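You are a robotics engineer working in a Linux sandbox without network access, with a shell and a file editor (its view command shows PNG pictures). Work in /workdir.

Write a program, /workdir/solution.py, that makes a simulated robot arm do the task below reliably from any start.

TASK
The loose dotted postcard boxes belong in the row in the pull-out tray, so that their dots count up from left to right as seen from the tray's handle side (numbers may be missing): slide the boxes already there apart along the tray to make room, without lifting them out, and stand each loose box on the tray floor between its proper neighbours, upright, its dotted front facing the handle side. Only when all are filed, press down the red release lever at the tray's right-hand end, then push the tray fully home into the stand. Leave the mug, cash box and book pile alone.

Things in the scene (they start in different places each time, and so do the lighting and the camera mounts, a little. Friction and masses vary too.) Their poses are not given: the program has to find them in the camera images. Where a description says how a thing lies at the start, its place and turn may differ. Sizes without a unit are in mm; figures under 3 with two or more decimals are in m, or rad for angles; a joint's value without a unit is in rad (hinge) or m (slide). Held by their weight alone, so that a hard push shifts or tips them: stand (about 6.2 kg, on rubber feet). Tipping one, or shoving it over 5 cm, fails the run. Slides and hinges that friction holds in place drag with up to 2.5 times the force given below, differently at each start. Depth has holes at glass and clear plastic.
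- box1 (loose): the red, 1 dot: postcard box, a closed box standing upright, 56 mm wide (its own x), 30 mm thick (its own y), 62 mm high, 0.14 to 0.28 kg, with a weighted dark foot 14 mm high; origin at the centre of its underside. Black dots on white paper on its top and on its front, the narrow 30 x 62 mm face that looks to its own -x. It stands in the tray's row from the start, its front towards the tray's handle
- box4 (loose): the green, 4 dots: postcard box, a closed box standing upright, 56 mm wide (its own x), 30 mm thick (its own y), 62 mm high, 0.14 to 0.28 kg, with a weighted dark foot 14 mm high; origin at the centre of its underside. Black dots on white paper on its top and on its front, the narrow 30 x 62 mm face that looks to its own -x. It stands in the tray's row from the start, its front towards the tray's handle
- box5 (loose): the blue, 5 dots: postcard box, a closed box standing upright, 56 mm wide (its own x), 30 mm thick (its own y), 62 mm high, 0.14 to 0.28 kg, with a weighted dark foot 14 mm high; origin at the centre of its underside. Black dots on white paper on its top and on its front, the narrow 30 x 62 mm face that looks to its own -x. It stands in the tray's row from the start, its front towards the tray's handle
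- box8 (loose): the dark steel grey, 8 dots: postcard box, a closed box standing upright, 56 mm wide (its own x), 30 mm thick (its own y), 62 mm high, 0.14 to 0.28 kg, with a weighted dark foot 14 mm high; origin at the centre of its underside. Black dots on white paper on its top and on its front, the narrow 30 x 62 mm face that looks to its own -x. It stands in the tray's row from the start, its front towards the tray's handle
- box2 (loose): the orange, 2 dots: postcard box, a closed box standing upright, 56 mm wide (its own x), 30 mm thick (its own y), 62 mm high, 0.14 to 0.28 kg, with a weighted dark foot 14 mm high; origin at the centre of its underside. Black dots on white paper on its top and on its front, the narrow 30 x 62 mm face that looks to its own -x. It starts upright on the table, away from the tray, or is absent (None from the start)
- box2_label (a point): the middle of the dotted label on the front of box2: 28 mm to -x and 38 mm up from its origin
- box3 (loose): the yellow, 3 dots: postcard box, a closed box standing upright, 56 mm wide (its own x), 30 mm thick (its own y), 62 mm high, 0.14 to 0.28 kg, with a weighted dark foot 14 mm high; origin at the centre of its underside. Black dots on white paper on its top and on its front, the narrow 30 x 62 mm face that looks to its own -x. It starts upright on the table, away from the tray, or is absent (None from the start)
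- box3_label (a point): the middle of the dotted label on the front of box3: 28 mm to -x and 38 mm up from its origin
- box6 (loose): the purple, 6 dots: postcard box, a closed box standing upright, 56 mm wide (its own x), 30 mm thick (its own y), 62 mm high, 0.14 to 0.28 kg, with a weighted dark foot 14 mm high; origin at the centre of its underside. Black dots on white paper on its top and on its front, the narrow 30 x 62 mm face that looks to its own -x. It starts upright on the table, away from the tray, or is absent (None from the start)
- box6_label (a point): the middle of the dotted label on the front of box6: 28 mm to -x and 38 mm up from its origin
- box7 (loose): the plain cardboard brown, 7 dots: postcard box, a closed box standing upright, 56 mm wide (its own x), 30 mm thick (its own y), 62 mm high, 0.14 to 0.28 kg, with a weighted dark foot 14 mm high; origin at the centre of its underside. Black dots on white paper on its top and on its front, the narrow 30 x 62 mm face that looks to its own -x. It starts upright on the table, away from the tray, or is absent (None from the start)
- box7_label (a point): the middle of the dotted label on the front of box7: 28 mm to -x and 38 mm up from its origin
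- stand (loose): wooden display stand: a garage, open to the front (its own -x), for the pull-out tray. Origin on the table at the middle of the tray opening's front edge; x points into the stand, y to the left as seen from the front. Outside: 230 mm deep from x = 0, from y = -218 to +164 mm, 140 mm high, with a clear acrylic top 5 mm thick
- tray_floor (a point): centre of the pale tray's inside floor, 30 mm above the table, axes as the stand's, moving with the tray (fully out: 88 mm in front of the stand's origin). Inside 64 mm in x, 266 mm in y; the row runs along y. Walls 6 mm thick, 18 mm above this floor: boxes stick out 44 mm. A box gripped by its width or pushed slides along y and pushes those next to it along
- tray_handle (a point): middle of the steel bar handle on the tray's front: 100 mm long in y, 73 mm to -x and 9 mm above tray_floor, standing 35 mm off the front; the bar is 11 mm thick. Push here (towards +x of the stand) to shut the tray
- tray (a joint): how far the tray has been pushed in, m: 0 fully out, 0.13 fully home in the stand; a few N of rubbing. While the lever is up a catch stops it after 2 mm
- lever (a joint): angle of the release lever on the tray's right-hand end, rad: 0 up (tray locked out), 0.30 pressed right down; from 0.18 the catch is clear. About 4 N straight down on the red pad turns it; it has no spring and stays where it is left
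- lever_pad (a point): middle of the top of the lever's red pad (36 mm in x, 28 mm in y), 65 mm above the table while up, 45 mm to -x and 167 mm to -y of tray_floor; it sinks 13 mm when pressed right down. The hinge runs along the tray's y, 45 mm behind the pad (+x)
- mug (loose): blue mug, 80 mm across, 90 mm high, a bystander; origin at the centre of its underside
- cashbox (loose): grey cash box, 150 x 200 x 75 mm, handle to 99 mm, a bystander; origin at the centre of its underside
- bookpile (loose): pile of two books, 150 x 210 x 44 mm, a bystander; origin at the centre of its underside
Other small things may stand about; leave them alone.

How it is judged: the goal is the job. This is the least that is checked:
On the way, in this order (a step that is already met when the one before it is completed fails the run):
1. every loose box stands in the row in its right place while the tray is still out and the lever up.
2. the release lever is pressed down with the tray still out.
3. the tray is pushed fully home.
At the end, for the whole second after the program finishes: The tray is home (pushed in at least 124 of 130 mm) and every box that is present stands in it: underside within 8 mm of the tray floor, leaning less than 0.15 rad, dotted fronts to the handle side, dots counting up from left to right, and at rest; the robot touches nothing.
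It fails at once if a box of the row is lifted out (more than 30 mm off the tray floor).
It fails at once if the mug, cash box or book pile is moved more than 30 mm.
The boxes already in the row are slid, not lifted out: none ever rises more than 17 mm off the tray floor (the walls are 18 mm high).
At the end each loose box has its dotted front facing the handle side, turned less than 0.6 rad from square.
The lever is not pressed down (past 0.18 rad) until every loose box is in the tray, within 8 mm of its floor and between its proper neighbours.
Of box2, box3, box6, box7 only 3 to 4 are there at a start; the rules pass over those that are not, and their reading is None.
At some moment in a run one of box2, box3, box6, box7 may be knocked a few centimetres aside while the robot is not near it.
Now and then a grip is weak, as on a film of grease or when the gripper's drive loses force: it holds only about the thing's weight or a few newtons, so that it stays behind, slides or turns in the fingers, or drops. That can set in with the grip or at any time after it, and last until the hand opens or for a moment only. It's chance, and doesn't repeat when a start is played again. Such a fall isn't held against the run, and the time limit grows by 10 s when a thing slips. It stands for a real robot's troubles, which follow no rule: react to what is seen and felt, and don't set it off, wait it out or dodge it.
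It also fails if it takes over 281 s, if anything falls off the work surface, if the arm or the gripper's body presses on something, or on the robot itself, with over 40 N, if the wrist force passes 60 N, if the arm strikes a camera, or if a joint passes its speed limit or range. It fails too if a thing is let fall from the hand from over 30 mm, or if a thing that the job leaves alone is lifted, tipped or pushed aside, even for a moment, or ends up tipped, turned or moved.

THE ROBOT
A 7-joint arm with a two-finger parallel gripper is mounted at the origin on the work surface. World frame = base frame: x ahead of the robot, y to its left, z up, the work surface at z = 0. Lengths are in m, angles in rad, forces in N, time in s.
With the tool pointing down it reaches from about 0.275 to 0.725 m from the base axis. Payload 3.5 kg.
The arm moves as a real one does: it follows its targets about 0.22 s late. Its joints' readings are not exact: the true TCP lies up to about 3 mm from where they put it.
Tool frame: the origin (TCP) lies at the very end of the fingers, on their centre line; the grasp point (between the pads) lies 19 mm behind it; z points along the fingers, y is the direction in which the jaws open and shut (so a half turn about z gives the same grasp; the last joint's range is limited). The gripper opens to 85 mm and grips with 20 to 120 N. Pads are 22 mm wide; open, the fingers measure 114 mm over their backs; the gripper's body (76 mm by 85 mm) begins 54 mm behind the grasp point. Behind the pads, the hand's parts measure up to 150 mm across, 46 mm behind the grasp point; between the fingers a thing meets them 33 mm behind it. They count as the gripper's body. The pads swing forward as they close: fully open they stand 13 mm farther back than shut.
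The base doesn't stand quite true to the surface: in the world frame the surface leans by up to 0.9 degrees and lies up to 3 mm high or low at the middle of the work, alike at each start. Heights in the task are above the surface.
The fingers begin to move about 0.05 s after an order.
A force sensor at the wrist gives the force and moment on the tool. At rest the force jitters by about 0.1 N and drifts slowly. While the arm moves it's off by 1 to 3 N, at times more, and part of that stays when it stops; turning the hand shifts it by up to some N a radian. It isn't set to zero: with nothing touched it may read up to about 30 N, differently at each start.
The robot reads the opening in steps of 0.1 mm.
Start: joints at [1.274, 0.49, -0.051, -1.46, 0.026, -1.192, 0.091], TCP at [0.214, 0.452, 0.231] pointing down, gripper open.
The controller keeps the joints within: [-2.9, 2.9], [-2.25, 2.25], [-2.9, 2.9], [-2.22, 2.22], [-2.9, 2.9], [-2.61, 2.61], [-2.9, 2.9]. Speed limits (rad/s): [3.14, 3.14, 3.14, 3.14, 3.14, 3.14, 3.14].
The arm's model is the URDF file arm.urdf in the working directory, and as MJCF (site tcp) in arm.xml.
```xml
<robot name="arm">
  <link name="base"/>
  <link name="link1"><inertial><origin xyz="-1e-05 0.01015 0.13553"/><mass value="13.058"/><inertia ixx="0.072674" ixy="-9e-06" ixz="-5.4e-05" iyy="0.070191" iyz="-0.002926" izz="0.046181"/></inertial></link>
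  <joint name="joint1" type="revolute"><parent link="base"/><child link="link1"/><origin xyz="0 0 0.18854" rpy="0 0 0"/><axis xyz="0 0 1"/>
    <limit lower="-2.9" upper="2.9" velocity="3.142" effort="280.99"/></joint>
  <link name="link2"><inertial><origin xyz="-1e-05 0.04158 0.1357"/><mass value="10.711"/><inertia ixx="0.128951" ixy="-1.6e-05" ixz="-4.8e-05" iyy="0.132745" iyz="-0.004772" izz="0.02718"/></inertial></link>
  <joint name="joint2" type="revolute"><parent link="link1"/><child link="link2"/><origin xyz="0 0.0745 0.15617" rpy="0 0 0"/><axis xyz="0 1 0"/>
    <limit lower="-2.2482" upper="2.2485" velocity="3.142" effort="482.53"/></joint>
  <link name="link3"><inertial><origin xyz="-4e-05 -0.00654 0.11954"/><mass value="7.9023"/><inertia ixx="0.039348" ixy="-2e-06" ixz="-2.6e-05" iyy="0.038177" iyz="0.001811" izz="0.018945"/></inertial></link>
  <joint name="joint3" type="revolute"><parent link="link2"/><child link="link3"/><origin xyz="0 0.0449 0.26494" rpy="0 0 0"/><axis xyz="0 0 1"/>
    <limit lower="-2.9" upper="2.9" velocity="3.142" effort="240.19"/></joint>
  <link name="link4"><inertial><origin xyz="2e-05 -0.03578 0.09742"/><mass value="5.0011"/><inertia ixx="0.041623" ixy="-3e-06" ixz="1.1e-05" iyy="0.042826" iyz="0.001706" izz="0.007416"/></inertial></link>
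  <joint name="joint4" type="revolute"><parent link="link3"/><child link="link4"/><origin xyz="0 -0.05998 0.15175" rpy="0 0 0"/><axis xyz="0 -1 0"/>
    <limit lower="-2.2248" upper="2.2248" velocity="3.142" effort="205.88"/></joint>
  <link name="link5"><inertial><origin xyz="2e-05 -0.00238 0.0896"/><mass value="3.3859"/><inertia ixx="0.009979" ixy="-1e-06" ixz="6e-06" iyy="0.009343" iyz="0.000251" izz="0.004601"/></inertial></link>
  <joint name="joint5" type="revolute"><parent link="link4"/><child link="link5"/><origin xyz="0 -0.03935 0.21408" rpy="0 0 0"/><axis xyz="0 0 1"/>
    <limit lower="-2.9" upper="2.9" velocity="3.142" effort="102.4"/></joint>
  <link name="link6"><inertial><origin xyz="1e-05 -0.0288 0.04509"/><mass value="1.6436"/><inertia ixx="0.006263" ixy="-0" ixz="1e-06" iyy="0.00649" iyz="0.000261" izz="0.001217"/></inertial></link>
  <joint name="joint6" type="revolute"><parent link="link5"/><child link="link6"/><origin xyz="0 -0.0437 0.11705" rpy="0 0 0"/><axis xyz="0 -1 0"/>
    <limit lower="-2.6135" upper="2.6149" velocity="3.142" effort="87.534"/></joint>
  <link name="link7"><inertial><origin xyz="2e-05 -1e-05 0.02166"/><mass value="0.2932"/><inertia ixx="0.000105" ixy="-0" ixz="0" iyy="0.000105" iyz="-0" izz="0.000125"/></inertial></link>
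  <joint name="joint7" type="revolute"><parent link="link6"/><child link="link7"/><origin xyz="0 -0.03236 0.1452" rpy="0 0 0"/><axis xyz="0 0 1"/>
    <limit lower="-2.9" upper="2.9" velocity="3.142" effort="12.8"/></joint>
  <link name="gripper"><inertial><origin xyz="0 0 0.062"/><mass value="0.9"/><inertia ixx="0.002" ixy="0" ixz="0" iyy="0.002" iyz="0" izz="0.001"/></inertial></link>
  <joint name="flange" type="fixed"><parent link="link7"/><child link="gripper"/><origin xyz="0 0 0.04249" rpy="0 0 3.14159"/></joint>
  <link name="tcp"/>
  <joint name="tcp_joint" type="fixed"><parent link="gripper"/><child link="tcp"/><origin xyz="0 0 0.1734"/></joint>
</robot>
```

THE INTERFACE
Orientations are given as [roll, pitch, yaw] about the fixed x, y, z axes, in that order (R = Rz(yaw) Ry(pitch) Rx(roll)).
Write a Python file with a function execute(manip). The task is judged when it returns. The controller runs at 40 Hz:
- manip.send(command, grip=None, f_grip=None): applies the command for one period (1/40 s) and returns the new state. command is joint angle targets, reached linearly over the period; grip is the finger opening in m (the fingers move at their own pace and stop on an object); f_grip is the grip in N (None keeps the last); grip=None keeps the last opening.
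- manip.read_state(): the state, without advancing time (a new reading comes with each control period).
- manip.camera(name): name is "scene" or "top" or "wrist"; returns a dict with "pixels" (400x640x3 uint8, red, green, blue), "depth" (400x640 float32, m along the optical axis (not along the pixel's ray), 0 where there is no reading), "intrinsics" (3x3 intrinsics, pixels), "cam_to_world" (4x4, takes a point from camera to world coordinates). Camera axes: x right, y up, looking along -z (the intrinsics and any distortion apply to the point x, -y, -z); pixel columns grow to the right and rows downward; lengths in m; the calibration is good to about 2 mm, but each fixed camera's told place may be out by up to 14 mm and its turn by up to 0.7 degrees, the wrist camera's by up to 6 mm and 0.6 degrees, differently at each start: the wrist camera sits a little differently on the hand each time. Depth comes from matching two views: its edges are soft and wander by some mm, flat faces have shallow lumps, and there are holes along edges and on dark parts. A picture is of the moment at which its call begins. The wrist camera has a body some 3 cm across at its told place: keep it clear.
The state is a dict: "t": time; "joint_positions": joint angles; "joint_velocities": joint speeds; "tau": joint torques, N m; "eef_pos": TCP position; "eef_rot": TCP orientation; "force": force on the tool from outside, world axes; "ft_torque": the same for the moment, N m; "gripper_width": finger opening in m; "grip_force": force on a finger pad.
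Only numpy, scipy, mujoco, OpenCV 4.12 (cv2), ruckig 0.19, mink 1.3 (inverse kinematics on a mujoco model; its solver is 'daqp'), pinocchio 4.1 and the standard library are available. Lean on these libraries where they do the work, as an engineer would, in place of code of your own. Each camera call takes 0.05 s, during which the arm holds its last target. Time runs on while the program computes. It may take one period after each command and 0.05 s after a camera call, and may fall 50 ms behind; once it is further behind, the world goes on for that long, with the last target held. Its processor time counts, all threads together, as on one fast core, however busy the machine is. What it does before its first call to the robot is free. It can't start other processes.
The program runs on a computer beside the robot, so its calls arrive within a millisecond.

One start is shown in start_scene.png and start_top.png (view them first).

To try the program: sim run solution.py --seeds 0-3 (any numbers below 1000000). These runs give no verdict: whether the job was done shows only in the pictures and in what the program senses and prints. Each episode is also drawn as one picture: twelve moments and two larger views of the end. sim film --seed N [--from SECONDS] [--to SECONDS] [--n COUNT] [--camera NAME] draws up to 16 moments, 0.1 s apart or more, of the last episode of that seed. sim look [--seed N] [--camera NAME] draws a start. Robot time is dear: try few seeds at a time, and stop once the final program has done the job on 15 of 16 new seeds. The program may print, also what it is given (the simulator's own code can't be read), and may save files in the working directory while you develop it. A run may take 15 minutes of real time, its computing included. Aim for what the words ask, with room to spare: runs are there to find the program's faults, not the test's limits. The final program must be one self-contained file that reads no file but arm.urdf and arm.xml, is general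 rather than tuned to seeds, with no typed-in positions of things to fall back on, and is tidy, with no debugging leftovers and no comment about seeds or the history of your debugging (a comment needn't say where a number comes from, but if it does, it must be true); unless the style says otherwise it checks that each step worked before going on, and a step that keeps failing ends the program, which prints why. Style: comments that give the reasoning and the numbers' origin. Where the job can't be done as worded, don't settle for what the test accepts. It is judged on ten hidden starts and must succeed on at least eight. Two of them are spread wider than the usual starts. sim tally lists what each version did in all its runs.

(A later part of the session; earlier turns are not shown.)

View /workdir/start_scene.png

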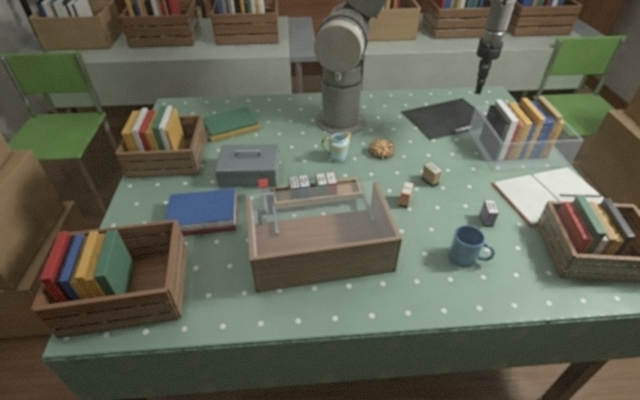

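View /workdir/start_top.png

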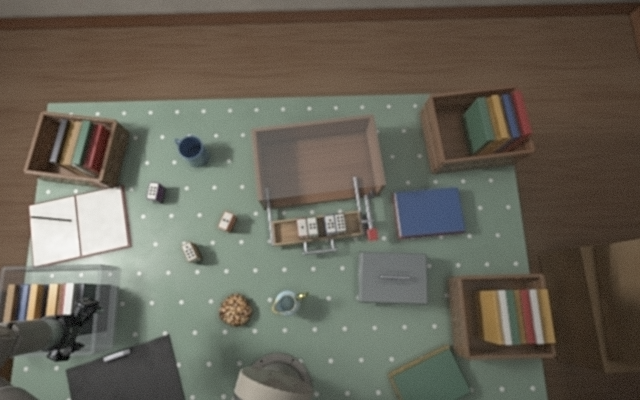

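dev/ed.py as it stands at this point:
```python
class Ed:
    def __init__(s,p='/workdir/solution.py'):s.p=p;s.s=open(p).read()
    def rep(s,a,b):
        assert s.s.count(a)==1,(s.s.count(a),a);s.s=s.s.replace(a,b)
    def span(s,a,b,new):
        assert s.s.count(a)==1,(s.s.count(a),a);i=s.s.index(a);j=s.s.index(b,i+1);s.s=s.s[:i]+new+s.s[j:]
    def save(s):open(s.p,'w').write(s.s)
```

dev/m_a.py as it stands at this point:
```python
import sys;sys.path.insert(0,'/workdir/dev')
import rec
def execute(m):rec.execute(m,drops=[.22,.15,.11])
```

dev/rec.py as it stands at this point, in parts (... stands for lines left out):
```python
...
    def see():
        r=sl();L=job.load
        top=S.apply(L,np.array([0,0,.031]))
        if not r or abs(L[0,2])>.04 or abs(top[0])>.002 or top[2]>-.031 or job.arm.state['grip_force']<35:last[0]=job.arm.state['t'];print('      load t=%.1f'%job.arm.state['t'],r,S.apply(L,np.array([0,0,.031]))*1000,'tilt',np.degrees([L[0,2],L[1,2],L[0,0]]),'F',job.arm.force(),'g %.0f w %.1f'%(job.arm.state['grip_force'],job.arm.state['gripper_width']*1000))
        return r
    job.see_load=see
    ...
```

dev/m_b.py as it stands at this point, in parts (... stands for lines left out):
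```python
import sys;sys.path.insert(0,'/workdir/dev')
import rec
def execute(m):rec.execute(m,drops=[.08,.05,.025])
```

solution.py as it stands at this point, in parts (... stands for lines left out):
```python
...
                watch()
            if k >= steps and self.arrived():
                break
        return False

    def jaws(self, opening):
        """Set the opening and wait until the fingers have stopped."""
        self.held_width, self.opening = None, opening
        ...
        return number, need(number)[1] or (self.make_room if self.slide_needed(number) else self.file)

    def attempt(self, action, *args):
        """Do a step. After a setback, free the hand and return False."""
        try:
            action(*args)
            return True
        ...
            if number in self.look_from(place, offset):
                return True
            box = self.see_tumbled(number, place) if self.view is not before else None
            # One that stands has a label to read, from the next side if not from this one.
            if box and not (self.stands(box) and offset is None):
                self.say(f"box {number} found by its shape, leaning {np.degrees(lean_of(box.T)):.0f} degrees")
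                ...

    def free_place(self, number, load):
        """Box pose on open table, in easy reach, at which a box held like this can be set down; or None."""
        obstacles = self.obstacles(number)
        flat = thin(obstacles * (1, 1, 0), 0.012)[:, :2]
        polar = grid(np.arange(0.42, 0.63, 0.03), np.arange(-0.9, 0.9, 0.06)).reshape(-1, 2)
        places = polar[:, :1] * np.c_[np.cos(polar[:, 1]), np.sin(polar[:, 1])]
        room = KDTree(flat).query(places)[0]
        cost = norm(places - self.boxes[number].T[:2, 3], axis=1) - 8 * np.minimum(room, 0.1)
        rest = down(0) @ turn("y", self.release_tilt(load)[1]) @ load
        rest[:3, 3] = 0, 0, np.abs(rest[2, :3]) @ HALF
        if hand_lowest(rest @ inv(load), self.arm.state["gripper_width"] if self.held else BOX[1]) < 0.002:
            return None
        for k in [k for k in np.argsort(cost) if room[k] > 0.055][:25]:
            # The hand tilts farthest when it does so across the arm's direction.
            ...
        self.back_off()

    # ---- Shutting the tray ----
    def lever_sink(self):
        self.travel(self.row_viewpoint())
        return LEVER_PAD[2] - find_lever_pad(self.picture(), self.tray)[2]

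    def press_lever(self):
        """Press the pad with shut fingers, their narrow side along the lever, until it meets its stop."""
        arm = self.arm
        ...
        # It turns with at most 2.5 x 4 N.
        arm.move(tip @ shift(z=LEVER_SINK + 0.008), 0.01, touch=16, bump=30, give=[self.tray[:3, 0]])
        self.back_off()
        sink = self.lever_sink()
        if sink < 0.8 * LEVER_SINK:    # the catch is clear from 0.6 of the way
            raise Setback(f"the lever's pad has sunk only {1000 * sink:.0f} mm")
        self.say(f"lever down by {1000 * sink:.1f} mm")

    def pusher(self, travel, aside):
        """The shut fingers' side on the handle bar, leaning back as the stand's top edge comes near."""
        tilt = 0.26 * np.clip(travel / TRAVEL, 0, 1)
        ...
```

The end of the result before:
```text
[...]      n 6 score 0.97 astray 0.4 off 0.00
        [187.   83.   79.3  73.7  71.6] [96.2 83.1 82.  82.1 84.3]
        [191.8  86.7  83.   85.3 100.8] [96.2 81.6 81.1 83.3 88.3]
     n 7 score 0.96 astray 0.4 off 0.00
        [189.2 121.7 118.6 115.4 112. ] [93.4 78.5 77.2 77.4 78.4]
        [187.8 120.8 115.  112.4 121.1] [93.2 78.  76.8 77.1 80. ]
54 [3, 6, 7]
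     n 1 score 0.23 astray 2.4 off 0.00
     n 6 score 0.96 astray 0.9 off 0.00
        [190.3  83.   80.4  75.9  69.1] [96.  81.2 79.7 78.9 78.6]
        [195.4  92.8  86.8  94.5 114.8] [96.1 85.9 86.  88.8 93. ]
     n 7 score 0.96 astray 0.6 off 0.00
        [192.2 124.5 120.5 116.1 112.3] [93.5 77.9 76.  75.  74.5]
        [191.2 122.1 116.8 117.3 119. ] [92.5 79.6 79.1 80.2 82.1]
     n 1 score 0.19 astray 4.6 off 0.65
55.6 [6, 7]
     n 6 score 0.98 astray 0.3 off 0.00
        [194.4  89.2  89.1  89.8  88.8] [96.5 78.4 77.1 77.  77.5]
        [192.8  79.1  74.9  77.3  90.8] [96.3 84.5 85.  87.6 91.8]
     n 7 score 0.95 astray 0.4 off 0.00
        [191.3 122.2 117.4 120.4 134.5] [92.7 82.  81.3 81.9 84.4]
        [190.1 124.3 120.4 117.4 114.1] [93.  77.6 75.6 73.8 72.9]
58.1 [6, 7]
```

```bash
cd /workdir; cat > dev/e.py <<'E'
from ed import Ed
e=Ed()
e.span("            # One that stands has a label to read","        return False\n\n    def see_tumbled",'''            if box and self.stands(box):    # then it has a label to read, from the next side if not from this
                place = box.T[:3, 3]
            elif box:
                self.say(f"box {number} found by its shape, leaning {np.degrees(lean_of(box.T)):.0f} degrees")
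                self.boxes[number] = box
                return True
''')
e.save()
E
python3 dev/e.py; wc solution.py; sed -n 860,1330p solution.py
```

```bash
cd /workdir; sed -i 's/abs(top\[0\])>.002 or top\[2\]>-.031/abs(top[0])>.004 or top[2]>-.025/' dev/rec.py; time sim run dev/rec.py --seeds 10-13 | grep -v "  tray \["
```

```text
 1587  9834 80011 solution.py
        ups = np.array([T[:3, :3] @ normal for T, normal in zip(cameras, normals)])
        # Each term is scaled by its expected error; the last keeps what the views cannot tell as told.
        return np.r_[apart.ravel() / 5e-4, (ups - ups.mean(0)).ravel() / 1e-3, x / np.repeat([0.004, 0.007], 3)]

    fit = least_squares(misfit, np.zeros(6), x_scale=0.005)
    if np.sqrt(np.mean(fit.fun ** 2)) > 3:
        raise Setback("the calibration pictures disagree")
    return shift(*fit.x[:3]) @ twist(fit.x[3:])


# ======================================================================================
# The job
# ======================================================================================
class Job:
    def __init__(self, manip):
        self.manip = manip
        self.arm = Arm(manip)
        self.boxes = {}              # what is known of each box, by number
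        self.held = None             # number of the box in the hand
        self.load = None             # its pose in the tool frame
        self.width = None            # the size it is gripped across
        self.row_fresh = False       # whether the row has been seen since the hand was last in it
        self.surveys = 0
        self.correction = np.eye(4)
        self.table = self.tray = self.mount = self.K = self.view = None
        self.scenery = np.empty((0, 3))
        self.top_to_world = np.eye(4)

    def say(self, text):
        print(f"[{self.arm.state['t']:5.1f} s] {text}")

    def run(self):
        self.insist("survey the scene", self.survey)
        setbacks = dict.fromkeys(self.boxes, 0)
        for _ in range(50):
            if not self.row_fresh:
                self.insist("look at the row", self.look_at_row)
            number, action = self.next_action(setbacks)
            if number is None:
                break
            if not self.attempt(action, number):
                setbacks[number] += 1
                if setbacks[number] > TRIES:
                    raise Failure(f"box {number} gave trouble {setbacks[number]} times")
        else:
            raise Failure("the row does not come right")
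        self.say(f"all filed: {[box.number for box in self.row()]}")
        self.insist("press the lever", self.press_lever)
        self.insist("push the tray home", self.push_tray)

    def next_action(self, setbacks):
        """The box that needs attention first, and what it needs."""
        filed = [box.number for box in self.row()]
        waiting = [number for number in self.boxes if number not in filed]
        if not waiting:
            return None, None

        def need(number):
            """(urgency, action): what is astray in the tray may hide or hinder the rest, so it comes first."""
            box = self.boxes[number]
            if not box.seen or (self.in_tray(box) and not box.front_known):
                return 1, self.locate
            if number in ROW_NUMBERS:
                return 2, self.right_in_row
            if self.over_tray(box):
                return 0, self.stand_on_table
            return 3, None if self.on_table(box) else self.stand_on_table

        number = min(waiting, key=lambda n: need(n)[0])
        if need(number)[0] == 3:
            # A box that gives trouble lets the others go ahead, and a gap that is wide enough is
            # filled before its room is taken for the other gap.
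            number = min(waiting, key=lambda n: (setbacks[n] // 3, self.slide_needed(n) is not None, n))
        return number, need(number)[1] or (self.make_room if self.slide_needed(number) else self.file)

    def attempt(self, action, *args):
        """Do a step. After a setback, free the hand and return False."""
        try:
            action(*args)
            return True
        except Setback as setback:
            self.say(f"setback: {setback}")
        for _ in range(TRIES):
            try:
                self.free_hand()
                return False
            except Setback as setback:
                self.say(f"setback while freeing the hand: {setback}")
        raise Failure("the hand cannot be freed")

    def insist(self, what, action):
        if not any(self.attempt(action) for _ in range(TRIES)):
            raise Failure(f"could not {what}")

    # ---- What is known ----
    def local(self, box):
        return inv(self.tray) @ box.T

    def stands(self, box):
        return lean_of(self.local(box)) < 0.08

    def on_table(self, box):
        """Upright on the table or on something as flat and low as a notebook."""
        return self.stands(box) and self.local(box)[2, 3] < HALF[2] - FLOOR + 0.018

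    def over_tray(self, box):
        return (np.abs(self.local(box)[:2, 3]) < OUTSIDE + 0.01).all()

    def in_tray(self, box):
        return self.stands(box) and (np.abs(self.local(box)[:3, 3] - (0, 0, HALF[2])) < (0.02, INSIDE[1], 0.005)).all()

    def row(self):
        """The boxes that are properly filed, from left to right."""
        row = []
        for number in ROW_NUMBERS + LOOSE_NUMBERS:
            box = self.boxes.get(number)
            if box and box.seen and self.in_tray(box) and box.front_known and abs(yaw_of(self.local(box))) < 0.35:
                y = self.local(box)[1, 3]
                if all((self.local(other)[1, 3] > y) == (other.number < number) for other in row):
                    row.append(box)
        return sorted(row, key=lambda box: box.number)

    def gap(self, number):
        """For the gap where a box belongs: the boxes to its left and right, its edges, and who goes in it."""
        row = self.row()
        left, right = [b for b in row if b.number < number], [b for b in row if b.number > number]
        high, low = (T[1, 3] + side * np.abs(T[1, :3]) @ HALF
                     for T, side in ((self.local(left[-1]), -1), (self.local(right[0]), 1)))
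        return left, right, high, low, sorted(n for n in self.boxes if left[-1].number < n < right[0].number)

    def slide_needed(self, number):
        """(box to slide, how far in y) to widen the gap for a box, or None if it will do."""
        left, right, high, low, comers = self.gap(number)
        short = len(comers) * (BOX[1] + ROOM) + ROOM - (high - low)
        # Each side can close up to its end wall, less 2 mm so that nothing is squeezed.
        sides = [(len(left), left[-1], 1, INSIDE[1] - len(left) * BOX[1] - 0.002 - high),
                 (len(right), right[0], -1, INSIDE[1] - len(right) * BOX[1] - 0.002 + low)]
        enough = [side for side in sides if side[3] > short]
        _, box, direction, spare = min(enough, key=lambda s: s[0]) if enough else max(sides, key=lambda s: s[3])
        if (high - low - len(comers) * BOX[1]) / (len(comers) + 1) > ROOM - 0.002 or spare < 0.004:
            return None
        return box, direction * min(spare, short + 0.004)

    def slot(self, number):
        """Pose for a box in its gap, the spare room shared evenly."""
        _, _, high, low, comers = self.gap(number)
        room = (high - low - len(comers) * BOX[1]) / (len(comers) + 1)
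        return self.tray @ shift(0, high - room - HALF[1] - comers.index(number) * (BOX[1] + room), HALF[2])

    def fixtures(self):
        """Points of the stand, which depth cannot see through its acrylic, and of the tray's walls."""
        stand = grid(*(np.linspace(a, b, n) for a, b, n in zip(STAND_LOW, STAND_HIGH, (30, 77, 15)))).reshape(-1, 3)
        stand = stand[(stand[:, 2] == STAND_HIGH[2]) | np.isin(stand[:, 1], (STAND_LOW[1], STAND_HIGH[1]))]
        walls = grid(*(np.linspace(-a, a, n) for a, n in zip(OUTSIDE, (20, 70))), [WALL]).reshape(-1, 3)
        return apply(self.tray, np.r_[stand, walls[(np.abs(walls[:, :2]) > INSIDE).any(1)]])

    def obstacles(self, without=None):
        """Everything known to stand on the table, good to about 10 mm."""
        return np.concatenate([self.scenery, self.fixtures()]
                              + [box_points(box) for n, box in self.boxes.items() if n != without])

    def beyond_hand(self, view):
        """Mask of the picture's points that are neither the table nor the hand."""
        near = view.depth < 0.2
        local = apply(self.mount @ inv(view.T), view.points[near])
        blocks = hand_blocks(self.arm.state["gripper_width"])
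        near[near] = np.min([block_distance(local, *block) for block in blocks], axis=0) < 0.012
        return view.solid() & ~near & (apply(inv(self.table), view.points)[..., 2] > 0.005)

    def surroundings(self, box):
        """What the last wrist picture shows round a box, good to about 2 mm, with the other boxes and the stand."""
        cloud = np.r_[thin(self.view.points[self.beyond_hand(self.view)], 0.003), self.fixtures()]
        cloud = cloud[block_distance(apply(inv(box.T), cloud), -HALF, HALF) > 0.005]
        cloud = np.concatenate([cloud] + [box_points(b) for n, b in self.boxes.items() if n != box.number and b.seen])
        return cloud[norm(cloud - box.T[:3, 3], axis=1) < 0.35]

    # ---- Looking ----
    def picture(self):
        self.view = View(self.manip.camera("wrist"), self.correction)
        return self.view

    def look(self):
        """Take a wrist picture, note the boxes read in it and return their numbers."""
        found = find_boxes(self.picture())
        for number, box in found.items():
            if lean_of(self.local(box)) < 0.05:    # the table tells the vertical better than a small label
                box.T = frame(box.T[:3, 3], self.table[:3, 2], box.T[:3, 0])
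            old = self.boxes.get(number)
            front = None
            if number in ROW_NUMBERS:
                front = self.tray[:3, 0]
            elif old and old.front_known and norm(old.T[:3, 3] - box.T[:3, 3]) < (0.008 if old.seen else 0.02):
                front = old.T[:3, 0]
            elif old and old.front_known and self.in_tray(old) and self.in_tray(box):
                front = old.T[:3, 0]               # pushed along by its neighbours, but not turned round
            if front is not None and (number in ROW_NUMBERS or not box.front_known):
                agreement = front @ box.T[:3, 0]
                box.T, box.front_known = box.T @ turn("z", np.pi * (agreement < 0)), abs(agreement) > 0.7
            if not box.front_known:
                settle_front(self.view, box)
            self.boxes[number] = box
        return set(found)

    def look_from(self, place, offset=None):
        """Look at a place, from over it or with the camera this far to its side. Returns the numbers read."""
        arm, obstacles, options = self.arm, self.obstacles(), []
        for yaw, height in product(np.radians(range(0, 360, 15)), (0.33, 0.39)):
            # The camera looks back towards the fingers, so "over" a place is a little beyond it.
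            aside = 0.045 * np.array([np.cos(yaw), np.sin(yaw)]) if offset is None else offset
            T = shift(*(place[:2] + aside), height) @ down(yaw) @ shift(*-self.mount[:3, 3])
            col, row, _ = project(self.K, T @ self.mount, place)
            # The part of the picture above the fingers, less a margin.
            off_centre = max(abs(col - 320) / 230, abs(row - 145) / 90)
            if off_centre < 1:
                effort = norm(T[:3, 3] - arm.T[:3, 3]) + 0.15 * abs(heading(T) - heading(arm.T))
                options.append((effort + 2 * height + 0.3 * off_centre, T))
        for _, T in sorted(options, key=lambda option: option[0]):
            if hand_clearance(T, OPEN, obstacles) > 0.025 and arm.reaches(T) and self.route(T):
                self.travel(T)
                return self.look()
        return set()

    def survey(self):
        """Find the stand, calibrate the wrist camera over the row, and find the loose boxes."""
        arm = self.arm
        self.park()
        top = View(self.manip.camera("top"))
        self.table = table = top.table(tolerance=0.008)
        self.tray = rough = find_stand(top, table)
        shot = self.manip.camera("wrist")
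        self.K, told = np.array(shot["intrinsics"]), inv(arm.measured()) @ shot["cam_to_world"]
        self.mount, self.boxes = told, {}

        # Half a turn about the tool's axis shows where the camera sits; the view between, its turn.
        # Each try is from a little higher, so that glare falls elsewhere.
        shots, higher = [], shift(z=0.02 * (self.surveys % 3))
        self.surveys += 1
        for T in (rough @ shift(z=0.19) @ down(np.pi / 2), self.row_viewpoint(),
                  rough @ shift(z=0.19) @ down(-np.pi / 2)):
            arm.move(arm.within_reach(higher @ T))
            shots.append(self.manip.camera("wrist"))
        self.correction = calibrate(shots)
        self.mount = told @ self.correction
        view = View(shots[1], self.correction)
        xs = [self.local(box)[0, 3] for n, box in find_boxes(view).items() if n in ROW_NUMBERS]
        self.table, self.tray = view.table(), fit_tray(view, rough @ shift(np.median(xs)))

        # The tray, seen by both cameras, takes out most of the top camera's error.
        self.top_to_world = self.tray @ inv(rough)
        height = cv2.medianBlur(apply(inv(table), top.points)[..., 2].astype(np.float32), 5)
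        radius = norm(top.points[..., :2], axis=-1)
        # Lower is depth noise; higher, or nearer the base, is the arm.
        cloud = top.points[top.solid() & (height > 0.009) & (height < 0.21) & (radius > 0.15) & (radius < 1.0)]
        cloud = cloud[block_distance(apply(inv(rough), cloud), (*-OUTSIDE, -1), (*OUTSIDE, 1)) > 0.005]
        self.scenery = thin(apply(self.top_to_world, cloud), 0.006)
        self.look()
        self.find_loose(find_spots(top, table, rough))
        for box in self.boxes.values():
            self.scenery = self.scenery[block_distance(apply(inv(box.T), self.scenery), -HALF, HALF) > 0.02]
        for number in ROW_NUMBERS:
            self.boxes.setdefault(number, Box(number, self.tray @ shift(z=HALF[2]), True, seen=False))
        self.row_fresh = True

    def find_loose(self, spots):
        """Visit the top camera's spots until four loose boxes are known or no spot is left."""
        # The first look is aslant, to show narrow faces too; the second has any glare elsewhere.
        for aslant, (place, shows_paper) in product((True, False), spots):
            place = apply(self.top_to_world, place)
            known = any(norm((box.T[:3, 3] - place)[:2]) < 0.025 for box in self.boxes.values())
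            if len(self.boxes.keys() - ROW_NUMBERS) < len(LOOSE_NUMBERS) and not known and (shows_paper or not aslant):
                self.look_from(place, -0.16 * place[:2] / norm(place[:2]) if aslant else None)
        loose = sorted(self.boxes.keys() - ROW_NUMBERS)
        if len(loose) < 3:
            raise Setback(f"found only the loose boxes {loose}")
        self.say(f"loose boxes: {loose}")

    def row_viewpoint(self, forward=0.0):
        """The camera over the tray's middle, with the row across the picture."""
        return self.tray @ shift(forward, 0, 0.31) @ down(0) @ shift(*-self.mount[:3, 3])

    def look_at_row(self):
        """Note where the tray and the boxes in it now are."""
        expected = [n for n, box in self.boxes.items() if self.over_tray(box)]
        for number in expected:
            self.boxes[number].seen = False
        self.travel(self.row_viewpoint())
        self.look()
        try:
            self.tray = fit_tray(self.view, self.tray)    # it has 2 mm of play against its catch
        except Setback as setback:
            self.say(f"keeping the tray's last pose: {setback}")
        if not all(self.boxes[number].seen for number in expected):
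            self.travel(self.row_viewpoint(0.07))         # glare moves with the camera
            self.look()
        self.row_fresh = True

    def locate(self, number):
        """Find a box again, standing or not; of a standing one, find the front too."""
        if not self.boxes[number].seen and not self.search(number, self.boxes[number].T[:3, 3], 3):
            self.park()
            top = View(self.manip.camera("top"))
            spots = find_spots(top, top.table(tolerance=0.008), inv(self.top_to_world) @ self.tray)
            places = [apply(self.top_to_world, place) for place, _ in spots]
            known = np.concatenate([self.scenery] + [box_points(b) for b in self.boxes.values() if b.seen])
            places = [p for p in places if norm(known[:, :2] - p[:2], axis=1).min() > 0.015]
            if not any(self.search(number, place, 2) for place in places + [self.tray[:3, 3]]):
                raise Setback(f"box {number} is not to be found")
        for distance, end in product((0.16, 0.13), (-1, 1)):
            box = self.boxes[number]
            if box.front_known or not self.stands(box):
                return
            inward = box.T[:2, 0] * -np.sign(box.T[:2, 0] @ box.T[:2, 3])
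            self.look_from(box.T[:3, 3], -end * distance * inward)
        if not self.boxes[number].front_known:
            self.stand_on_table(number)    # both its ends are hidden where it is

    def search(self, number, place, looks):
        """Look round a place for a box's top label, or failing that for its shape."""
        across = np.array([-place[1], place[0]]) / norm(place[:2])
        for offset in (None, 0.1 * across, -0.1 * across)[:looks]:
            before = self.view
            if number in self.look_from(place, offset):
                return True
            box = self.see_tumbled(number, place) if self.view is not before else None
            if box and self.stands(box):    # then it has a label to read, from the next side if not from this
                place = box.T[:3, 3]
            elif box:
                self.say(f"box {number} found by its shape, leaning {np.degrees(lean_of(box.T)):.0f} degrees")
                self.boxes[number] = box
                return True
        return False

    def see_tumbled(self, number, place):
        """Fit the box to what the last picture shows near a place and nothing else accounts for."""
        view = self.view
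        region = self.beyond_hand(view) & (norm(view.points[..., :2] - place[:2], axis=-1) < 0.2)
        solids = [(box.T, -HALF, HALF) for n, box in self.boxes.items() if n != number and box.seen]
        solids += [(self.tray, (*-OUTSIDE, -FLOOR), (*OUTSIDE, 0.0)), (self.tray, STAND_LOW, STAND_HIGH)]
        for T, low, high in solids:
            region[region] = block_distance(apply(inv(T), view.points[region]), low, high) > 0.004
        solids.append((self.table, (-2, -2, -1), (2, 2, 0.0)))

        def possible(T):
            points = apply(T, grid(*np.outer(HALF - 0.006, (-1, 0, 1))).reshape(-1, 3))
            return all(block_distance(apply(inv(F), points), low, high).min() > 0 for F, low, high in solids)

        return find_tumbled(view, number, region, possible)

    # ---- Moving about ----
    def park(self):
        """Go to the start pose, where the arm hides little from the top camera."""
        home = self.arm.fk(self.arm.home)
        if norm(self.arm.T[:3, 3] - home[:3, 3]) > 0.02:
            self.travel(home)

    def route(self, goal):
        """Poses to pass on the way to one in the open: none if straight is clear, else over the top."""
        arm, obstacles = self.arm, self.obstacles(self.held)
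        opening = arm.state["gripper_width"]
        margin = min(0.012, *(hand_clearance(T, opening, obstacles, self.load) - 0.002 for T in (arm.T, goal)))
        for height in (0.0, goal[2, 3], 0.19, 0.24):
            route = [arm.within_reach(shift(z=height - T[2, 3]) @ T) for T in (arm.T, goal) if T[2, 3] < height - 0.005]
            route.append(goal)
            knots = [T for a, b in zip([arm.T] + route, route) for T in straight(a, b)[1]]
            if (all(hand_clearance(T, opening, obstacles, self.load) > margin for T in knots)
                    and arm.follow(knots, arm.q) is not None):
                return route
        return None

    def travel(self, goal, speed=FAST, watch=None):
        route = self.route(goal)
        if route is None:
            raise Setback("there is no clear way for the hand")
        for T in route:
            self.arm.move(T, speed, watch=watch, settle=T is goal)

    def back_off(self):
        """Open the fingers enough to let go, and draw the hand back and up."""
        arm = self.arm
        if self.held:
            arm.jaws(min(OPEN, self.width + 0.014))
        if self.held or arm.T[2, 3] < 0.13:
            self.held = self.load = None
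            arm.move(arm.within_reach(arm.T @ shift(z=-0.045)), 2 * NEAR, bump=25, settle=False)
        if arm.T[2, 3] < 0.13:
            arm.move(arm.within_reach(shift(z=0.14 - arm.T[2, 3]) @ arm.T), bump=25, settle=False)
        arm.opening = OPEN

    def free_hand(self):
        """After a setback: set down whatever is still held, and get clear."""
        arm = self.arm
        arm.held_width = None
        arm.halt()
        if self.held:
            arm.jaws(0.0)    # fingers that have lost the box run shut
            self.row_fresh &= norm(arm.T[:2, 3] - self.tray[:2, 3]) > 0.25
            self.boxes[self.held].T = arm.T @ self.load
        if self.held and arm.state["gripper_width"] > 0.01:
            height = self.load_height()
            if self.held in LOOSE_NUMBERS and height > (0.025 if self.row_fresh else 0.008):
                arm.held_width = arm.state["gripper_width"]
                arm.move(arm.within_reach(shift(z=max(0.0, 0.14 - arm.T[2, 3])) @ arm.T), NEAR, bump=25)
                self.set_down_at(self.free_place(self.held, self.load))
            elif height > 0.003:
                arm.move(shift(z=-height) @ arm.T, SLOW, touch=5)
        self.back_off()

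    # ---- Handling a box ----
    def fit_opening(self, grasp, box, cloud, least=0.0025):
        """Choose the widest opening that leaves 8 mm all round, else the clearest. False if none is clear."""
        span = np.abs(grasp.T[:3, 1] @ box.T[:3, :3]) @ BOX
        openings = np.minimum(span + np.array([0.029, 0.02, 0.012]), OPEN)
        clearance, grasp.opening = max((min(hand_clearance(grasp.T, o, cloud), 0.008), o) for o in openings)
        return clearance > least and grasp.opening > span + 0.008

    @staticmethod
    def top_grasp(pose, side):
        """Across the width of a box at this pose, from above, the camera towards its +y or -y."""
        hand = shift(z=HALF[2] - GRIP_DEPTH) @ down(side * np.pi / 2)
        return Grasp(pose @ hand, inv(hand), BOX[0])

    def hover_over(self, number, side):
        """Look again from just above a standing box, which must be where it was."""
        before = self.boxes[number]
        hover = self.top_grasp(before.T, side).T @ shift(z=-HOVER - 0.025 * self.on_table(before))
        before.seen = False
        for aside in (0.0, -0.05, 0.04):    # glare moves with the camera
            self.travel(self.arm.within_reach(hover @ shift(aside, 0, -abs(aside) / 2)))
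            if number in self.look():
                break
        else:
            raise Setback(f"box {number} is not where it was")
        box = self.boxes[number]
        if not box.front_known or norm(box.T[:3, 3] - before.T[:3, 3]) > 0.015 or box.T[:3, 0] @ before.T[:3, 0] < 0.9:
            raise Setback(f"box {number} has moved")
        return box

    def close_on(self, box, grasp):
        """Bring the fingers down round a box and grip it."""
        arm = self.arm
        arm.opening = grasp.opening
        arm.move(arm.within_reach(grasp.T @ shift(z=-0.045)), 2 * NEAR)
        box.seen = False
        self.row_fresh &= self.on_table(box)
        arm.move(grasp.T, NEAR, bump=8)
        self.held, self.load, self.width = box.number, grasp.load, grasp.width
        arm.grip(grasp.width)

    def see_load(self):
        """Measure how the box sits in the hand. False if it is not seen there."""
        load = track_load(self.picture(), self.mount, self.load)
        if load is not None:
            self.load = load
        return load is not None

    def check_hold(self, sag=0.008, tilt=0.1):
        """The box must still be about where a grasp from above took it."""
        if not self.see_load():
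            raise Setback(f"box {self.held} is not seen in the hand")
        top = apply(self.load, np.array([0, 0, HALF[2]]))
        if top[2] > sag - GRIP_DEPTH or abs(top[0]) > 0.008 or self.load[2, 2] > -np.cos(tilt):
            raise Setback(f"box {self.held} has shifted in the fingers")

    def load_height(self):
        """How far the held box is seen to be above the tray's floor or, outside the tray, the table."""
        self.see_load()
        T = inv(self.tray) @ self.arm.T @ self.load
        return T[2, 3] - np.abs(T[2, :3]) @ HALF + (0.0 if (np.abs(T[:2, 3]) < INSIDE).all() else FLOOR)

    def lower_onto(self, place):
        """Lower the held box to a pose on a surface, slowing down until the surface is felt."""
```

```text
seed 10: ran (175.66 s, 4.18 s of it while the program computed)
  peaks (forces smoothed over 0.04 s; joint_speed as a share of its limit): {'wrist_N': 23.04, 'joint_speed': 0.54}
  printed:
    [ 11.2 s] loose boxes: [2, 3, 6, 7]
    [ 22.0 s] box 1 slid +74 mm
    [ 32.8 s] box 4 slid -12 mm
    [ 43.9 s] setback: the grip is weak (9 N)
          load t=44.5 True [  0.1   0.  -22.6] tilt [-0.  0.  0.] F [ 6.  31.8 18.5] g 9 w 55.8
    [ 62.8 s] box 2 set in the row
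    [ 82.8 s] box 3 set in the row
          load t=90.9 True [ -0.3   0.  -34.1] tilt [-0.5  0.   0. ] F [ 7.4 32.2 19.3] g 9 w 55.9
          load t=91.4 True [  0.3   0.  -34.1] tilt [-2.4  0.   0. ] F [ 6.5 33.8 22. ] g 46 w 55.5
          load t=92.6 True [  0.4   0.  -34.1] tilt [-2.3  0.   0. ] F [ 7.  36.3 26.8] g 47 w 55.5
          load t=93.1 True [  0.2   0.  -34.1] tilt [-2.4  0.   0. ] F [ 7.5 35.6 25.3] g 47 w 55.5
    [ 94.7 s] box 8 slid -56 mm
    [106.2 s] box 5 slid +26 mm
    [126.6 s] box 6 set in the row
    [146.8 s] box 7 set in the row
    [149.1 s] all filed: [1, 2, 3, 4, 5, 6, 7, 8]
    [159.5 s] lever down by 13.7 mm
    [174.0 s] tray home: 129.1 mm in
    data/run_22495399
seed 11: ran (158.62 s, 3.44 s of it while the program computed)
  peaks (forces smoothed over 0.04 s; joint_speed as a share of its limit): {'wrist_N': 21.53, 'joint_speed': 0.54}
  printed:
    [ 12.4 s] loose boxes: [2, 3, 6, 7]
    [ 23.6 s] box 4 slid -85 mm
    [ 42.8 s] box 2 set in the row
    [ 62.2 s] box 3 set in the row
    [ 73.6 s] box 8 slid -51 mm
    [ 84.5 s] box 5 slid +31 mm
    [ 88.9 s] setback: box 6 has moved
    [108.7 s] box 6 set in the row
    [129.3 s] box 7 set in the row
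    [131.6 s] all filed: [1, 2, 3, 4, 5, 6, 7, 8]
    [142.4 s] lever down by 13.5 mm
    [157.0 s] tray home: 129.5 mm in
    data/run_22494380
seed 12: ran (159.94 s, 3.72 s of it while the program computed)
  peaks (forces smoothed over 0.04 s; joint_speed as a share of its limit): {'wrist_N': 23.18, 'joint_speed': 0.54}
  printed:
    [ 16.9 s] loose boxes: [2, 6, 7]
    [ 25.7 s] box 1 slid +47 mm
    [ 31.4 s] setback: box 2 has moved
          load t=47.3 True [  6.    0.  -33.5] tilt [14.9  0.  55.3] F [ 7.1 24.8 -8.6] g 40 w 29.4
    [ 52.8 s] box 2 set down on open table
    [ 69.8 s] box 2 set in the row
    [ 81.9 s] box 5 slid +67 mm
    [ 92.8 s] box 8 slid -21 mm
    [112.0 s] box 6 set in the row
    [130.6 s] box 7 set in the row
    [132.5 s] all filed: [1, 2, 4, 5, 6, 7, 8]
    [143.9 s] lever down by 13.5 mm
    [158.3 s] tray home: 129.5 mm in
    data/run_22458389
seed 13: ran (122.2 s, 3.27 s of it while the program computed)
  peaks (forces smoothed over 0.04 s; joint_speed as a share of its limit): {'wrist_N': 21.81, 'joint_speed': 0.54}
  printed:
    [ 12.5 s] loose boxes: [3, 6, 7]
          load t=18.9 True [ -0.7   0.  -34.2] tilt [2.5 0.  0. ] F [-3.5 44.1 13.3] g 45 w 55.3
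          load t=19.2 True [ -0.6   0.  -34.2] tilt [3.4 0.  0. ] F [-3.8 43.5 10.2] g 43 w 55.3
          load t=19.4 True [ -0.6   0.  -34.3] tilt [3.3 0.  0. ] F [-3.8 44.8 10.2] g 42 w 55.3
          load t=19.7 True [ -0.6   0.  -34.2] tilt [3.3 0.  0. ] F [-3.5 44.   9.9] g 41 w 55.3
          load t=19.9 True [ -0.6   0.  -34.2] tilt [3.4 0.  0. ] F [-4.  44.1  9.7] g 41 w 55.3
          load t=20.2 True [ -0.5   0.  -34.2] tilt [3.5 0.  0. ] F [-3.9 44.3 10.3] g 41 w 55.3
    [ 21.6 s] box 4 slid -49 mm
    [ 41.2 s] box 3 set in the row
    [ 53.5 s] box 8 slid -86 mm
    [ 73.6 s] box 6 set in the row
    [ 92.0 s] box 7 set in the row
    [ 94.3 s] all filed: [1, 3, 4, 5, 6, 7, 8]
    [106.0 s] lever down by 13.8 mm
    [120.6 s] tray home: 129.5 mm in
    data/run_22404735
seed 10 drawn, picture: /workdir/pics/film_30_10.png
seed 11 drawn, picture: /workdir/pics/film_30_11.png
seed 12 drawn, picture: /workdir/pics/film_30_12.png
seed 13 drawn, picture: /workdir/pics/film_30_13.png
4 run

real	4m36.352s
user	0m0.037s
sys	0m0.004s
```

```bash
cd /workdir; cat > dev/e.py <<'E'
from ed import Ed
e=Ed()
e.span('    def run(self):','    def next_action(','''    def run(self):
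        self.insist("survey the scene", self.survey)
        self.complete_row()
        self.say(f"all filed: {[box.number for box in self.row()]}")
        self.insist("press the lever", self.press_lever)
        self.complete_row()    # only a last look, unless something has been knocked meanwhile
        self.insist("push the tray home", self.push_tray)

    def complete_row(self):
        """Look at the row and do the next thing it needs, until every box is seen in its place."""
        setbacks = dict.fromkeys(self.boxes, 0)
        for _ in range(50):
            if not self.row_fresh:
                self.insist("look at the row", self.look_at_row)
            number, action = self.next_action(setbacks)
            if number is None:
                return
            if not self.attempt(action, number):
                setbacks[number] += 1
                if setbacks[number] > TRIES:
                    raise Failure(f"box {number} gave trouble {setbacks[number]} times")
        raise Failure("the row does not come right")

''')
e.rep('''        self.find_loose(find_spots(top, table, rough))
''','''        # A second picture shows what the arm hid or shaded in the first.
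        spots = find_spots(top, table, rough)
        spots += [spot for spot in find_spots(View(self.manip.camera("top")), table, rough)
                  if all(norm((spot[0] - other[0])[:2]) > 0.03 for other in spots)]
        self.find_loose(spots)
''')
e.rep('''        return self.tray @ shift(forward, 0, 0.31) @ down(0) @ shift(*-self.mount[:3, 3])''','''        return self.arm.within_reach(self.tray @ shift(forward, 0, 0.31) @ down(0) @ shift(*-self.mount[:3, 3]))''')
e.rep('''        margin = min(0.012, *(hand_clearance(T, opening, obstacles, self.load) - 0.002 for T in (arm.T, goal)))
''','''        here, there = (hand_clearance(T, opening, obstacles, self.load) for T in (arm.T, goal))
        if there < 0:
            return None
        margin = min(0.012, here - 0.002, there - 0.002)
''')
e.rep('''        """Poses to pass on the way to one in the open: none if straight is clear, else over the top."""''','''        """Poses to go through to one in the open: straight if that is clear, else over the top. Or None."""''')
e.span("        hover = self.top_grasp(before.T, side).T @","            if number in self.look():",'''        obstacles = self.obstacles(number)
        before.seen = False
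        for aside in (0.0, -0.05, 0.04):    # glare moves with the camera
            hovers = (self.arm.within_reach(self.top_grasp(before.T, side).T @ shift(aside, 0, -HOVER - higher))
                      for higher in (0.0, 0.025, 0.06, 0.1))
            hover = next((T for T in hovers if T[2, 3] > 0.12 and hand_clearance(T, OPEN, obstacles) > 0.01), None)
            if hover is None:
                continue
            self.travel(hover)
''')
e.rep('''        self.held, self.load, self.width = box.number, grasp.load, grasp.width
        arm.grip(grasp.width)
''','''        try:
            arm.grip(grasp.width)
        except Setback:
            arm.jaws(grasp.opening)    # the box still rests where it was found
            raise
        self.held, self.load, self.width = box.number, grasp.load, grasp.width
''')
e.span('    def lever_sink(','    def press_lever','')
e.rep('''        sink = self.lever_sink()
''','''        self.row_fresh = False
        self.travel(self.row_viewpoint())
        sink = LEVER_PAD[2] - find_lever_pad(self.picture(), self.tray)[2]
''')
e.span('    def pusher(','def execute(','''    def pusher(self, travel, aside, lean):
        """The shut fingers' side on the handle bar. The hand starts at `lean` and leans back as the tray
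        goes in, which keeps its body about 30 mm from the stand's top edge."""
        tilt = np.interp(travel, (0, TRAVEL), (lean, 0.26))
        return (self.tray @ shift(*HANDLE) @ shift(travel, aside) @ down(0) @ turn("y", tilt)
                @ shift(-PAD_HALF - BAR_RADIUS, 0, 0.013))

    def see_travel(self):
        self.travel(self.row_viewpoint(0.03))
        return find_travel(self.picture(), self.tray)

    def push_tray(self):
        """Push the handle until the tray is felt to stop, then see that it is home."""
        arm, forward = self.arm, self.tray[:3, 0]
        travel = self.see_travel()
        cloud = np.r_[thin(self.view.points[self.beyond_hand(self.view)], 0.003), self.scenery]
        cloud = cloud[apply(inv(self.tray), cloud)[:, 0] < HANDLE[0] - 0.02]

        def merit(stance):
            T = self.pusher(travel - 0.007, *stance)
            return arm.reaches(T), min(0.012, hand_clearance(T, 0.0, cloud))

        stance = max(product((0, 0.015, -0.015, 0.03, -0.03), (0.0, -0.12)), key=merit)
        start = self.pusher(travel - 0.007, *stance)
        arm.opening = 0.0
        self.travel(shift(z=0.12) @ start)
        arm.move(shift(z=0.03) @ start, CARRY)
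        arm.move(start, NEAR, bump=8)
        # Well over the tray's few N of rubbing, and well under what shifts a 6 kg stand on rubber.
        rest = arm.force()
        for goal, speed in ((travel + 0.006, 0.012), (TRAVEL - 0.008, 0.04), (TRAVEL + 0.008, CREEP)):
            if arm.move(self.pusher(goal, *stance), speed, touch=18, bump=35, rest=rest, give=[self.tray[:3, 2]],
                        settle=speed == CREEP):
                break
        arm.move(shift(*-0.012 * forward) @ arm.T, NEAR, bump=35)
        self.back_off()
        travel = self.see_travel()
        if travel < TRAVEL - 0.004:
            if travel < 0.01:    # the catch must still be holding it
                self.press_lever()
            raise Setback(f"the tray is only {1000 * travel:.0f} mm in")
        self.say(f"tray home: {1000 * travel:.1f} mm in")


''')
e.save()
E
python3 dev/e.py
cat > dev/m_c.py <<'E'
import sys;sys.path.insert(0,'/workdir/dev')
import rec,solution as S,numpy as np
def body(job):
    # first insertion aimed at a neighbour's top, second at the wall's top
    errs=[S.shift(0,.016),S.shift(.008)];slot=job.slot
    job.slot=lambda n:slot(n)@(errs.pop(0) if errs else np.eye(4))
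    job.run()
def execute(m):rec.execute(m,body)
E
cat > dev/m_d.py <<'E'
import sys;sys.path.insert(0,'/workdir/dev')
import rec,solution as S,numpy as np
def body(job):
    mr=job.make_room;done=[]
    def make_room(n):
        mr(n)
        if done:return
        done.append(1);job.look_at_row();b=job.boxes[1];a=job.arm;a.opening=0
        T=b.T@S.shift(0,.034,.022)@S.down(np.pi/2);job.travel(S.shift(z=.06)@T);a.move(T,.06);a.move(b.T@S.shift(0,-.018,.018)@S.down(np.pi/2),.04,touch=12)
        job.back_off();job.row_fresh=False;print('   tipped box 1')
    job.make_room=make_room
    job.run()
def execute(m):rec.execute(m,body)
E
(sim run dev/m_c.py --seeds 4 > a.log 2>&1 &  sim run dev/m_d.py --seeds 13 > b.log 2>&1 & sim run dev/m_a.py --seeds 6 > c.log 2>&1 &  sim run dev/m_b.py --seeds 9 > d.log 2>&1; wait); cat [abcd].log | grep -v "  tray \["; rm [abcd].log
```

```text
seed 4: ran (176.42 s, 4.17 s of it while the program computed)
  peaks (forces smoothed over 0.04 s; joint_speed as a share of its limit): {'wrist_N': 45.11, 'joint_speed': 0.54}
  printed:
    [ 17.6 s] loose boxes: [2, 6, 7]
    [ 26.4 s] box 1 slid +48 mm
    [ 39.7 s] setback: box 2 did not get down to the tray's floor
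    [ 64.3 s] setback: box 2 did not get down to the tray's floor
    [ 91.6 s] box 2 set in the row
    [103.5 s] box 8 slid -78 mm
    [124.8 s] box 6 set in the row
    [146.0 s] box 7 set in the row
    [147.9 s] all filed: [1, 2, 4, 5, 6, 7, 8]
    [158.4 s] lever down by 13.4 mm
    [174.7 s] tray home: 126.1 mm in
    data/run_22818609
seed 4 drawn, picture: /workdir/pics/film_33_4.png
1 run
seed 13: ran (208.04 s, 5.84 s of it while the program computed)
  peaks (forces smoothed over 0.04 s; joint_speed as a share of its limit): {'wrist_N': 22.5, 'joint_speed': 0.54}
  printed:
    [ 12.5 s] loose boxes: [3, 6, 7]
    [ 22.3 s] box 4 slid -48 mm
       tipped box 1
    [ 36.1 s] box 1 found by its shape, leaning 50 degrees
    [ 37.4 s] box 1 found by its shape, leaning 49 degrees
    [ 60.5 s] box 1 slid +22 mm
    [ 66.5 s] setback: box 3 has moved
          load t=82.0 True [  6.5   0.  -35.7] tilt [14.9  0.  -0. ] F [-4.  42.8 10. ] g 45 w 55.3
    [ 87.7 s] box 3 set down on open table
    [ 90.6 s] no room for the fingers at box 3
    [108.7 s] box 3 set down on open table
    [125.6 s] box 3 set in the row
          load t=134.5 True [ -0.3   0.  -33. ] tilt [-0.  0.  0.] F [-3.8 43.7 11.2] g 14 w 55.8
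          load t=134.8 True [ -0.5   0.  -32.7] tilt [-0.4  0.   0. ] F [-4.2 43.1 11.4] g 13 w 55.8
          load t=135.0 True [ -0.2   0.  -32.8] tilt [-0.2  0.   0. ] F [-4.1 43.9 12. ] g 13 w 55.8
          load t=135.2 True [ -0.2   0.  -32.8] tilt [-0.2  0.   0. ] F [-3.2 43.4 12.9] g 13 w 55.8
          load t=135.8 True [  0.3   0.  -33.1] tilt [-2.7  0.   0. ] F [-3.4 45.3 17.4] g 45 w 55.3
          load t=136.0 True [  0.3   0.  -33.1] tilt [-2.8  0.   0. ] F [-3.9 45.2 17.6] g 45 w 55.3
    [137.6 s] box 8 slid -86 mm
    [157.9 s] box 6 set in the row
    [176.4 s] box 7 set in the row
    [178.5 s] all filed: [1, 3, 4, 5, 6, 7, 8]
    [190.1 s] lever down by 13.8 mm
    [206.3 s] tray home: 127.9 mm in
    data/run_22854245
seed 13 drawn, picture: /workdir/pics/film_34_13.png
1 run
seed 6: ran (201.66 s, 5.41 s of it while the program computed)
  peaks (forces smoothed over 0.04 s; joint_speed as a share of its limit): {'wrist_N': 21.81, 'joint_speed': 0.54}
  printed:
    [ 11.3 s] loose boxes: [2, 6, 7]
    [ 20.7 s] box 4 slid -47 mm
    [ 25.6 s] setback: box 2 has moved
       DROP 0.22 t 37.5 [  2.5 261.8 107.4]
          load t=37.8 False [  0.    0.  -33.6] tilt [0.4 0.  0. ] F [-9.4 25.4  2.6] g 0 w 60.2
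    [ 37.8 s] setback: box 2 is not seen in the hand
       DROP 0.15 t 51.6 [-14.5 190.9 106.1]
          load t=51.8 True [  0.6   0.  -13.9] tilt [0.2 0.  0. ] F [-8.6 25.9  3.8] g 0 w 64.6
    [ 51.8 s] setback: box 2 has shifted in the fingers
    [ 65.3 s] box 5 slid +80 mm
       DROP 0.11 t 80.4 [-27.9 122.4 107.1]
          load t=80.7 True [ 22.1   0.  -17.4] tilt [0.7 0.  0. ] F [-11.2  26.6   2.4] g 0 w 63.5
    [ 80.7 s] setback: box 6 has shifted in the fingers
    [104.7 s] box 6 set down on open table
    [122.4 s] box 6 set in the row
    [143.0 s] box 7 set in the row
    [153.8 s] box 4 slid -48 mm
    [169.9 s] box 2 set in the row
    [172.2 s] all filed: [1, 2, 4, 5, 6, 7, 8]
    [183.9 s] lever down by 13.5 mm
    [200.0 s] tray home: 128.4 mm in
    data/run_22855425
seed 6 drawn, picture: /workdir/pics/film_32_6.png
1 run
seed 9: ran (87.33 s, 4.62 s of it while the program computed)
  peaks (forces smoothed over 0.04 s; joint_speed as a share of its limit): {'wrist_N': 10.09, 'joint_speed': 0.54}
  printed:
    [ 12.9 s] loose boxes: [2, 3, 6, 7]
    [ 24.2 s] box 4 slid -85 mm
       DROP 0.08 t 38.1 [ -6.4 147.5 105.6]
          load t=38.2 True [  6.6   0.  -18.1] tilt [4.4 0.  0. ] F [ -9.2  -4.9 -13.7] g 0 w 64.6
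    [ 38.2 s] setback: box 2 has shifted in the fingers
       DROP 0.05 t 54.2 [  9.3 118.6 106.3]
          load t=54.5 False [ -0.3   0.  -33.7] tilt [-0.3  0.   0. ] F [ -9.5  -7.5 -13.6] g 0 w 66.0
    [ 54.5 s] setback: box 2 is not seen in the hand
    [ 61.4 s] box 2 found by its shape, leaning 89 degrees
    [ 62.8 s] box 2 found by its shape, leaning 89 degrees
          load t=76.3 True [32.1  0.  -9.2] tilt [55.5  0.  -0. ] F [-10.3  -6.8 -16.7] g 42 w 55.3
    [ 82.2 s] box 2 set down on open table
    [ 82.2 s] setback: there is no clear way for the hand
    [ 83.3 s] setback: there is no clear way for the hand
    [ 83.8 s] setback: there is no clear way for the hand
    [ 84.3 s] setback: there is no clear way for the hand
    [ 84.8 s] setback: there is no clear way for the hand
    [ 85.3 s] setback: there is no clear way for the hand
    Traceback (most recent call last):
      File "/workdir/dev/rec.py", line 39, in execute
        try:(body or S.Job.run)(job)
            ~~~~~~~~~~~~~~~~~~~^^^^^
      File "/workdir/solution.py", line 893, in run
        self.complete_row()
        ~~~~~~~~~~~~~~~~~^^
      File "/workdir/solution.py", line 904, in complete_row
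        self.insist("look at the row", self.look_at_row)
        ~~~~~~~~~~~^^^^^^^^^^^^^^^^^^^^^^^^^^^^^^^^^^^^^
      File "/workdir/solution.py", line 956, in insist
        raise Failure(f"could not {what}")
    solution.Failure: could not look at the row
    
    data/run_22718491
seed 9 drawn, picture: /workdir/pics/film_31_9.png
1 run
```

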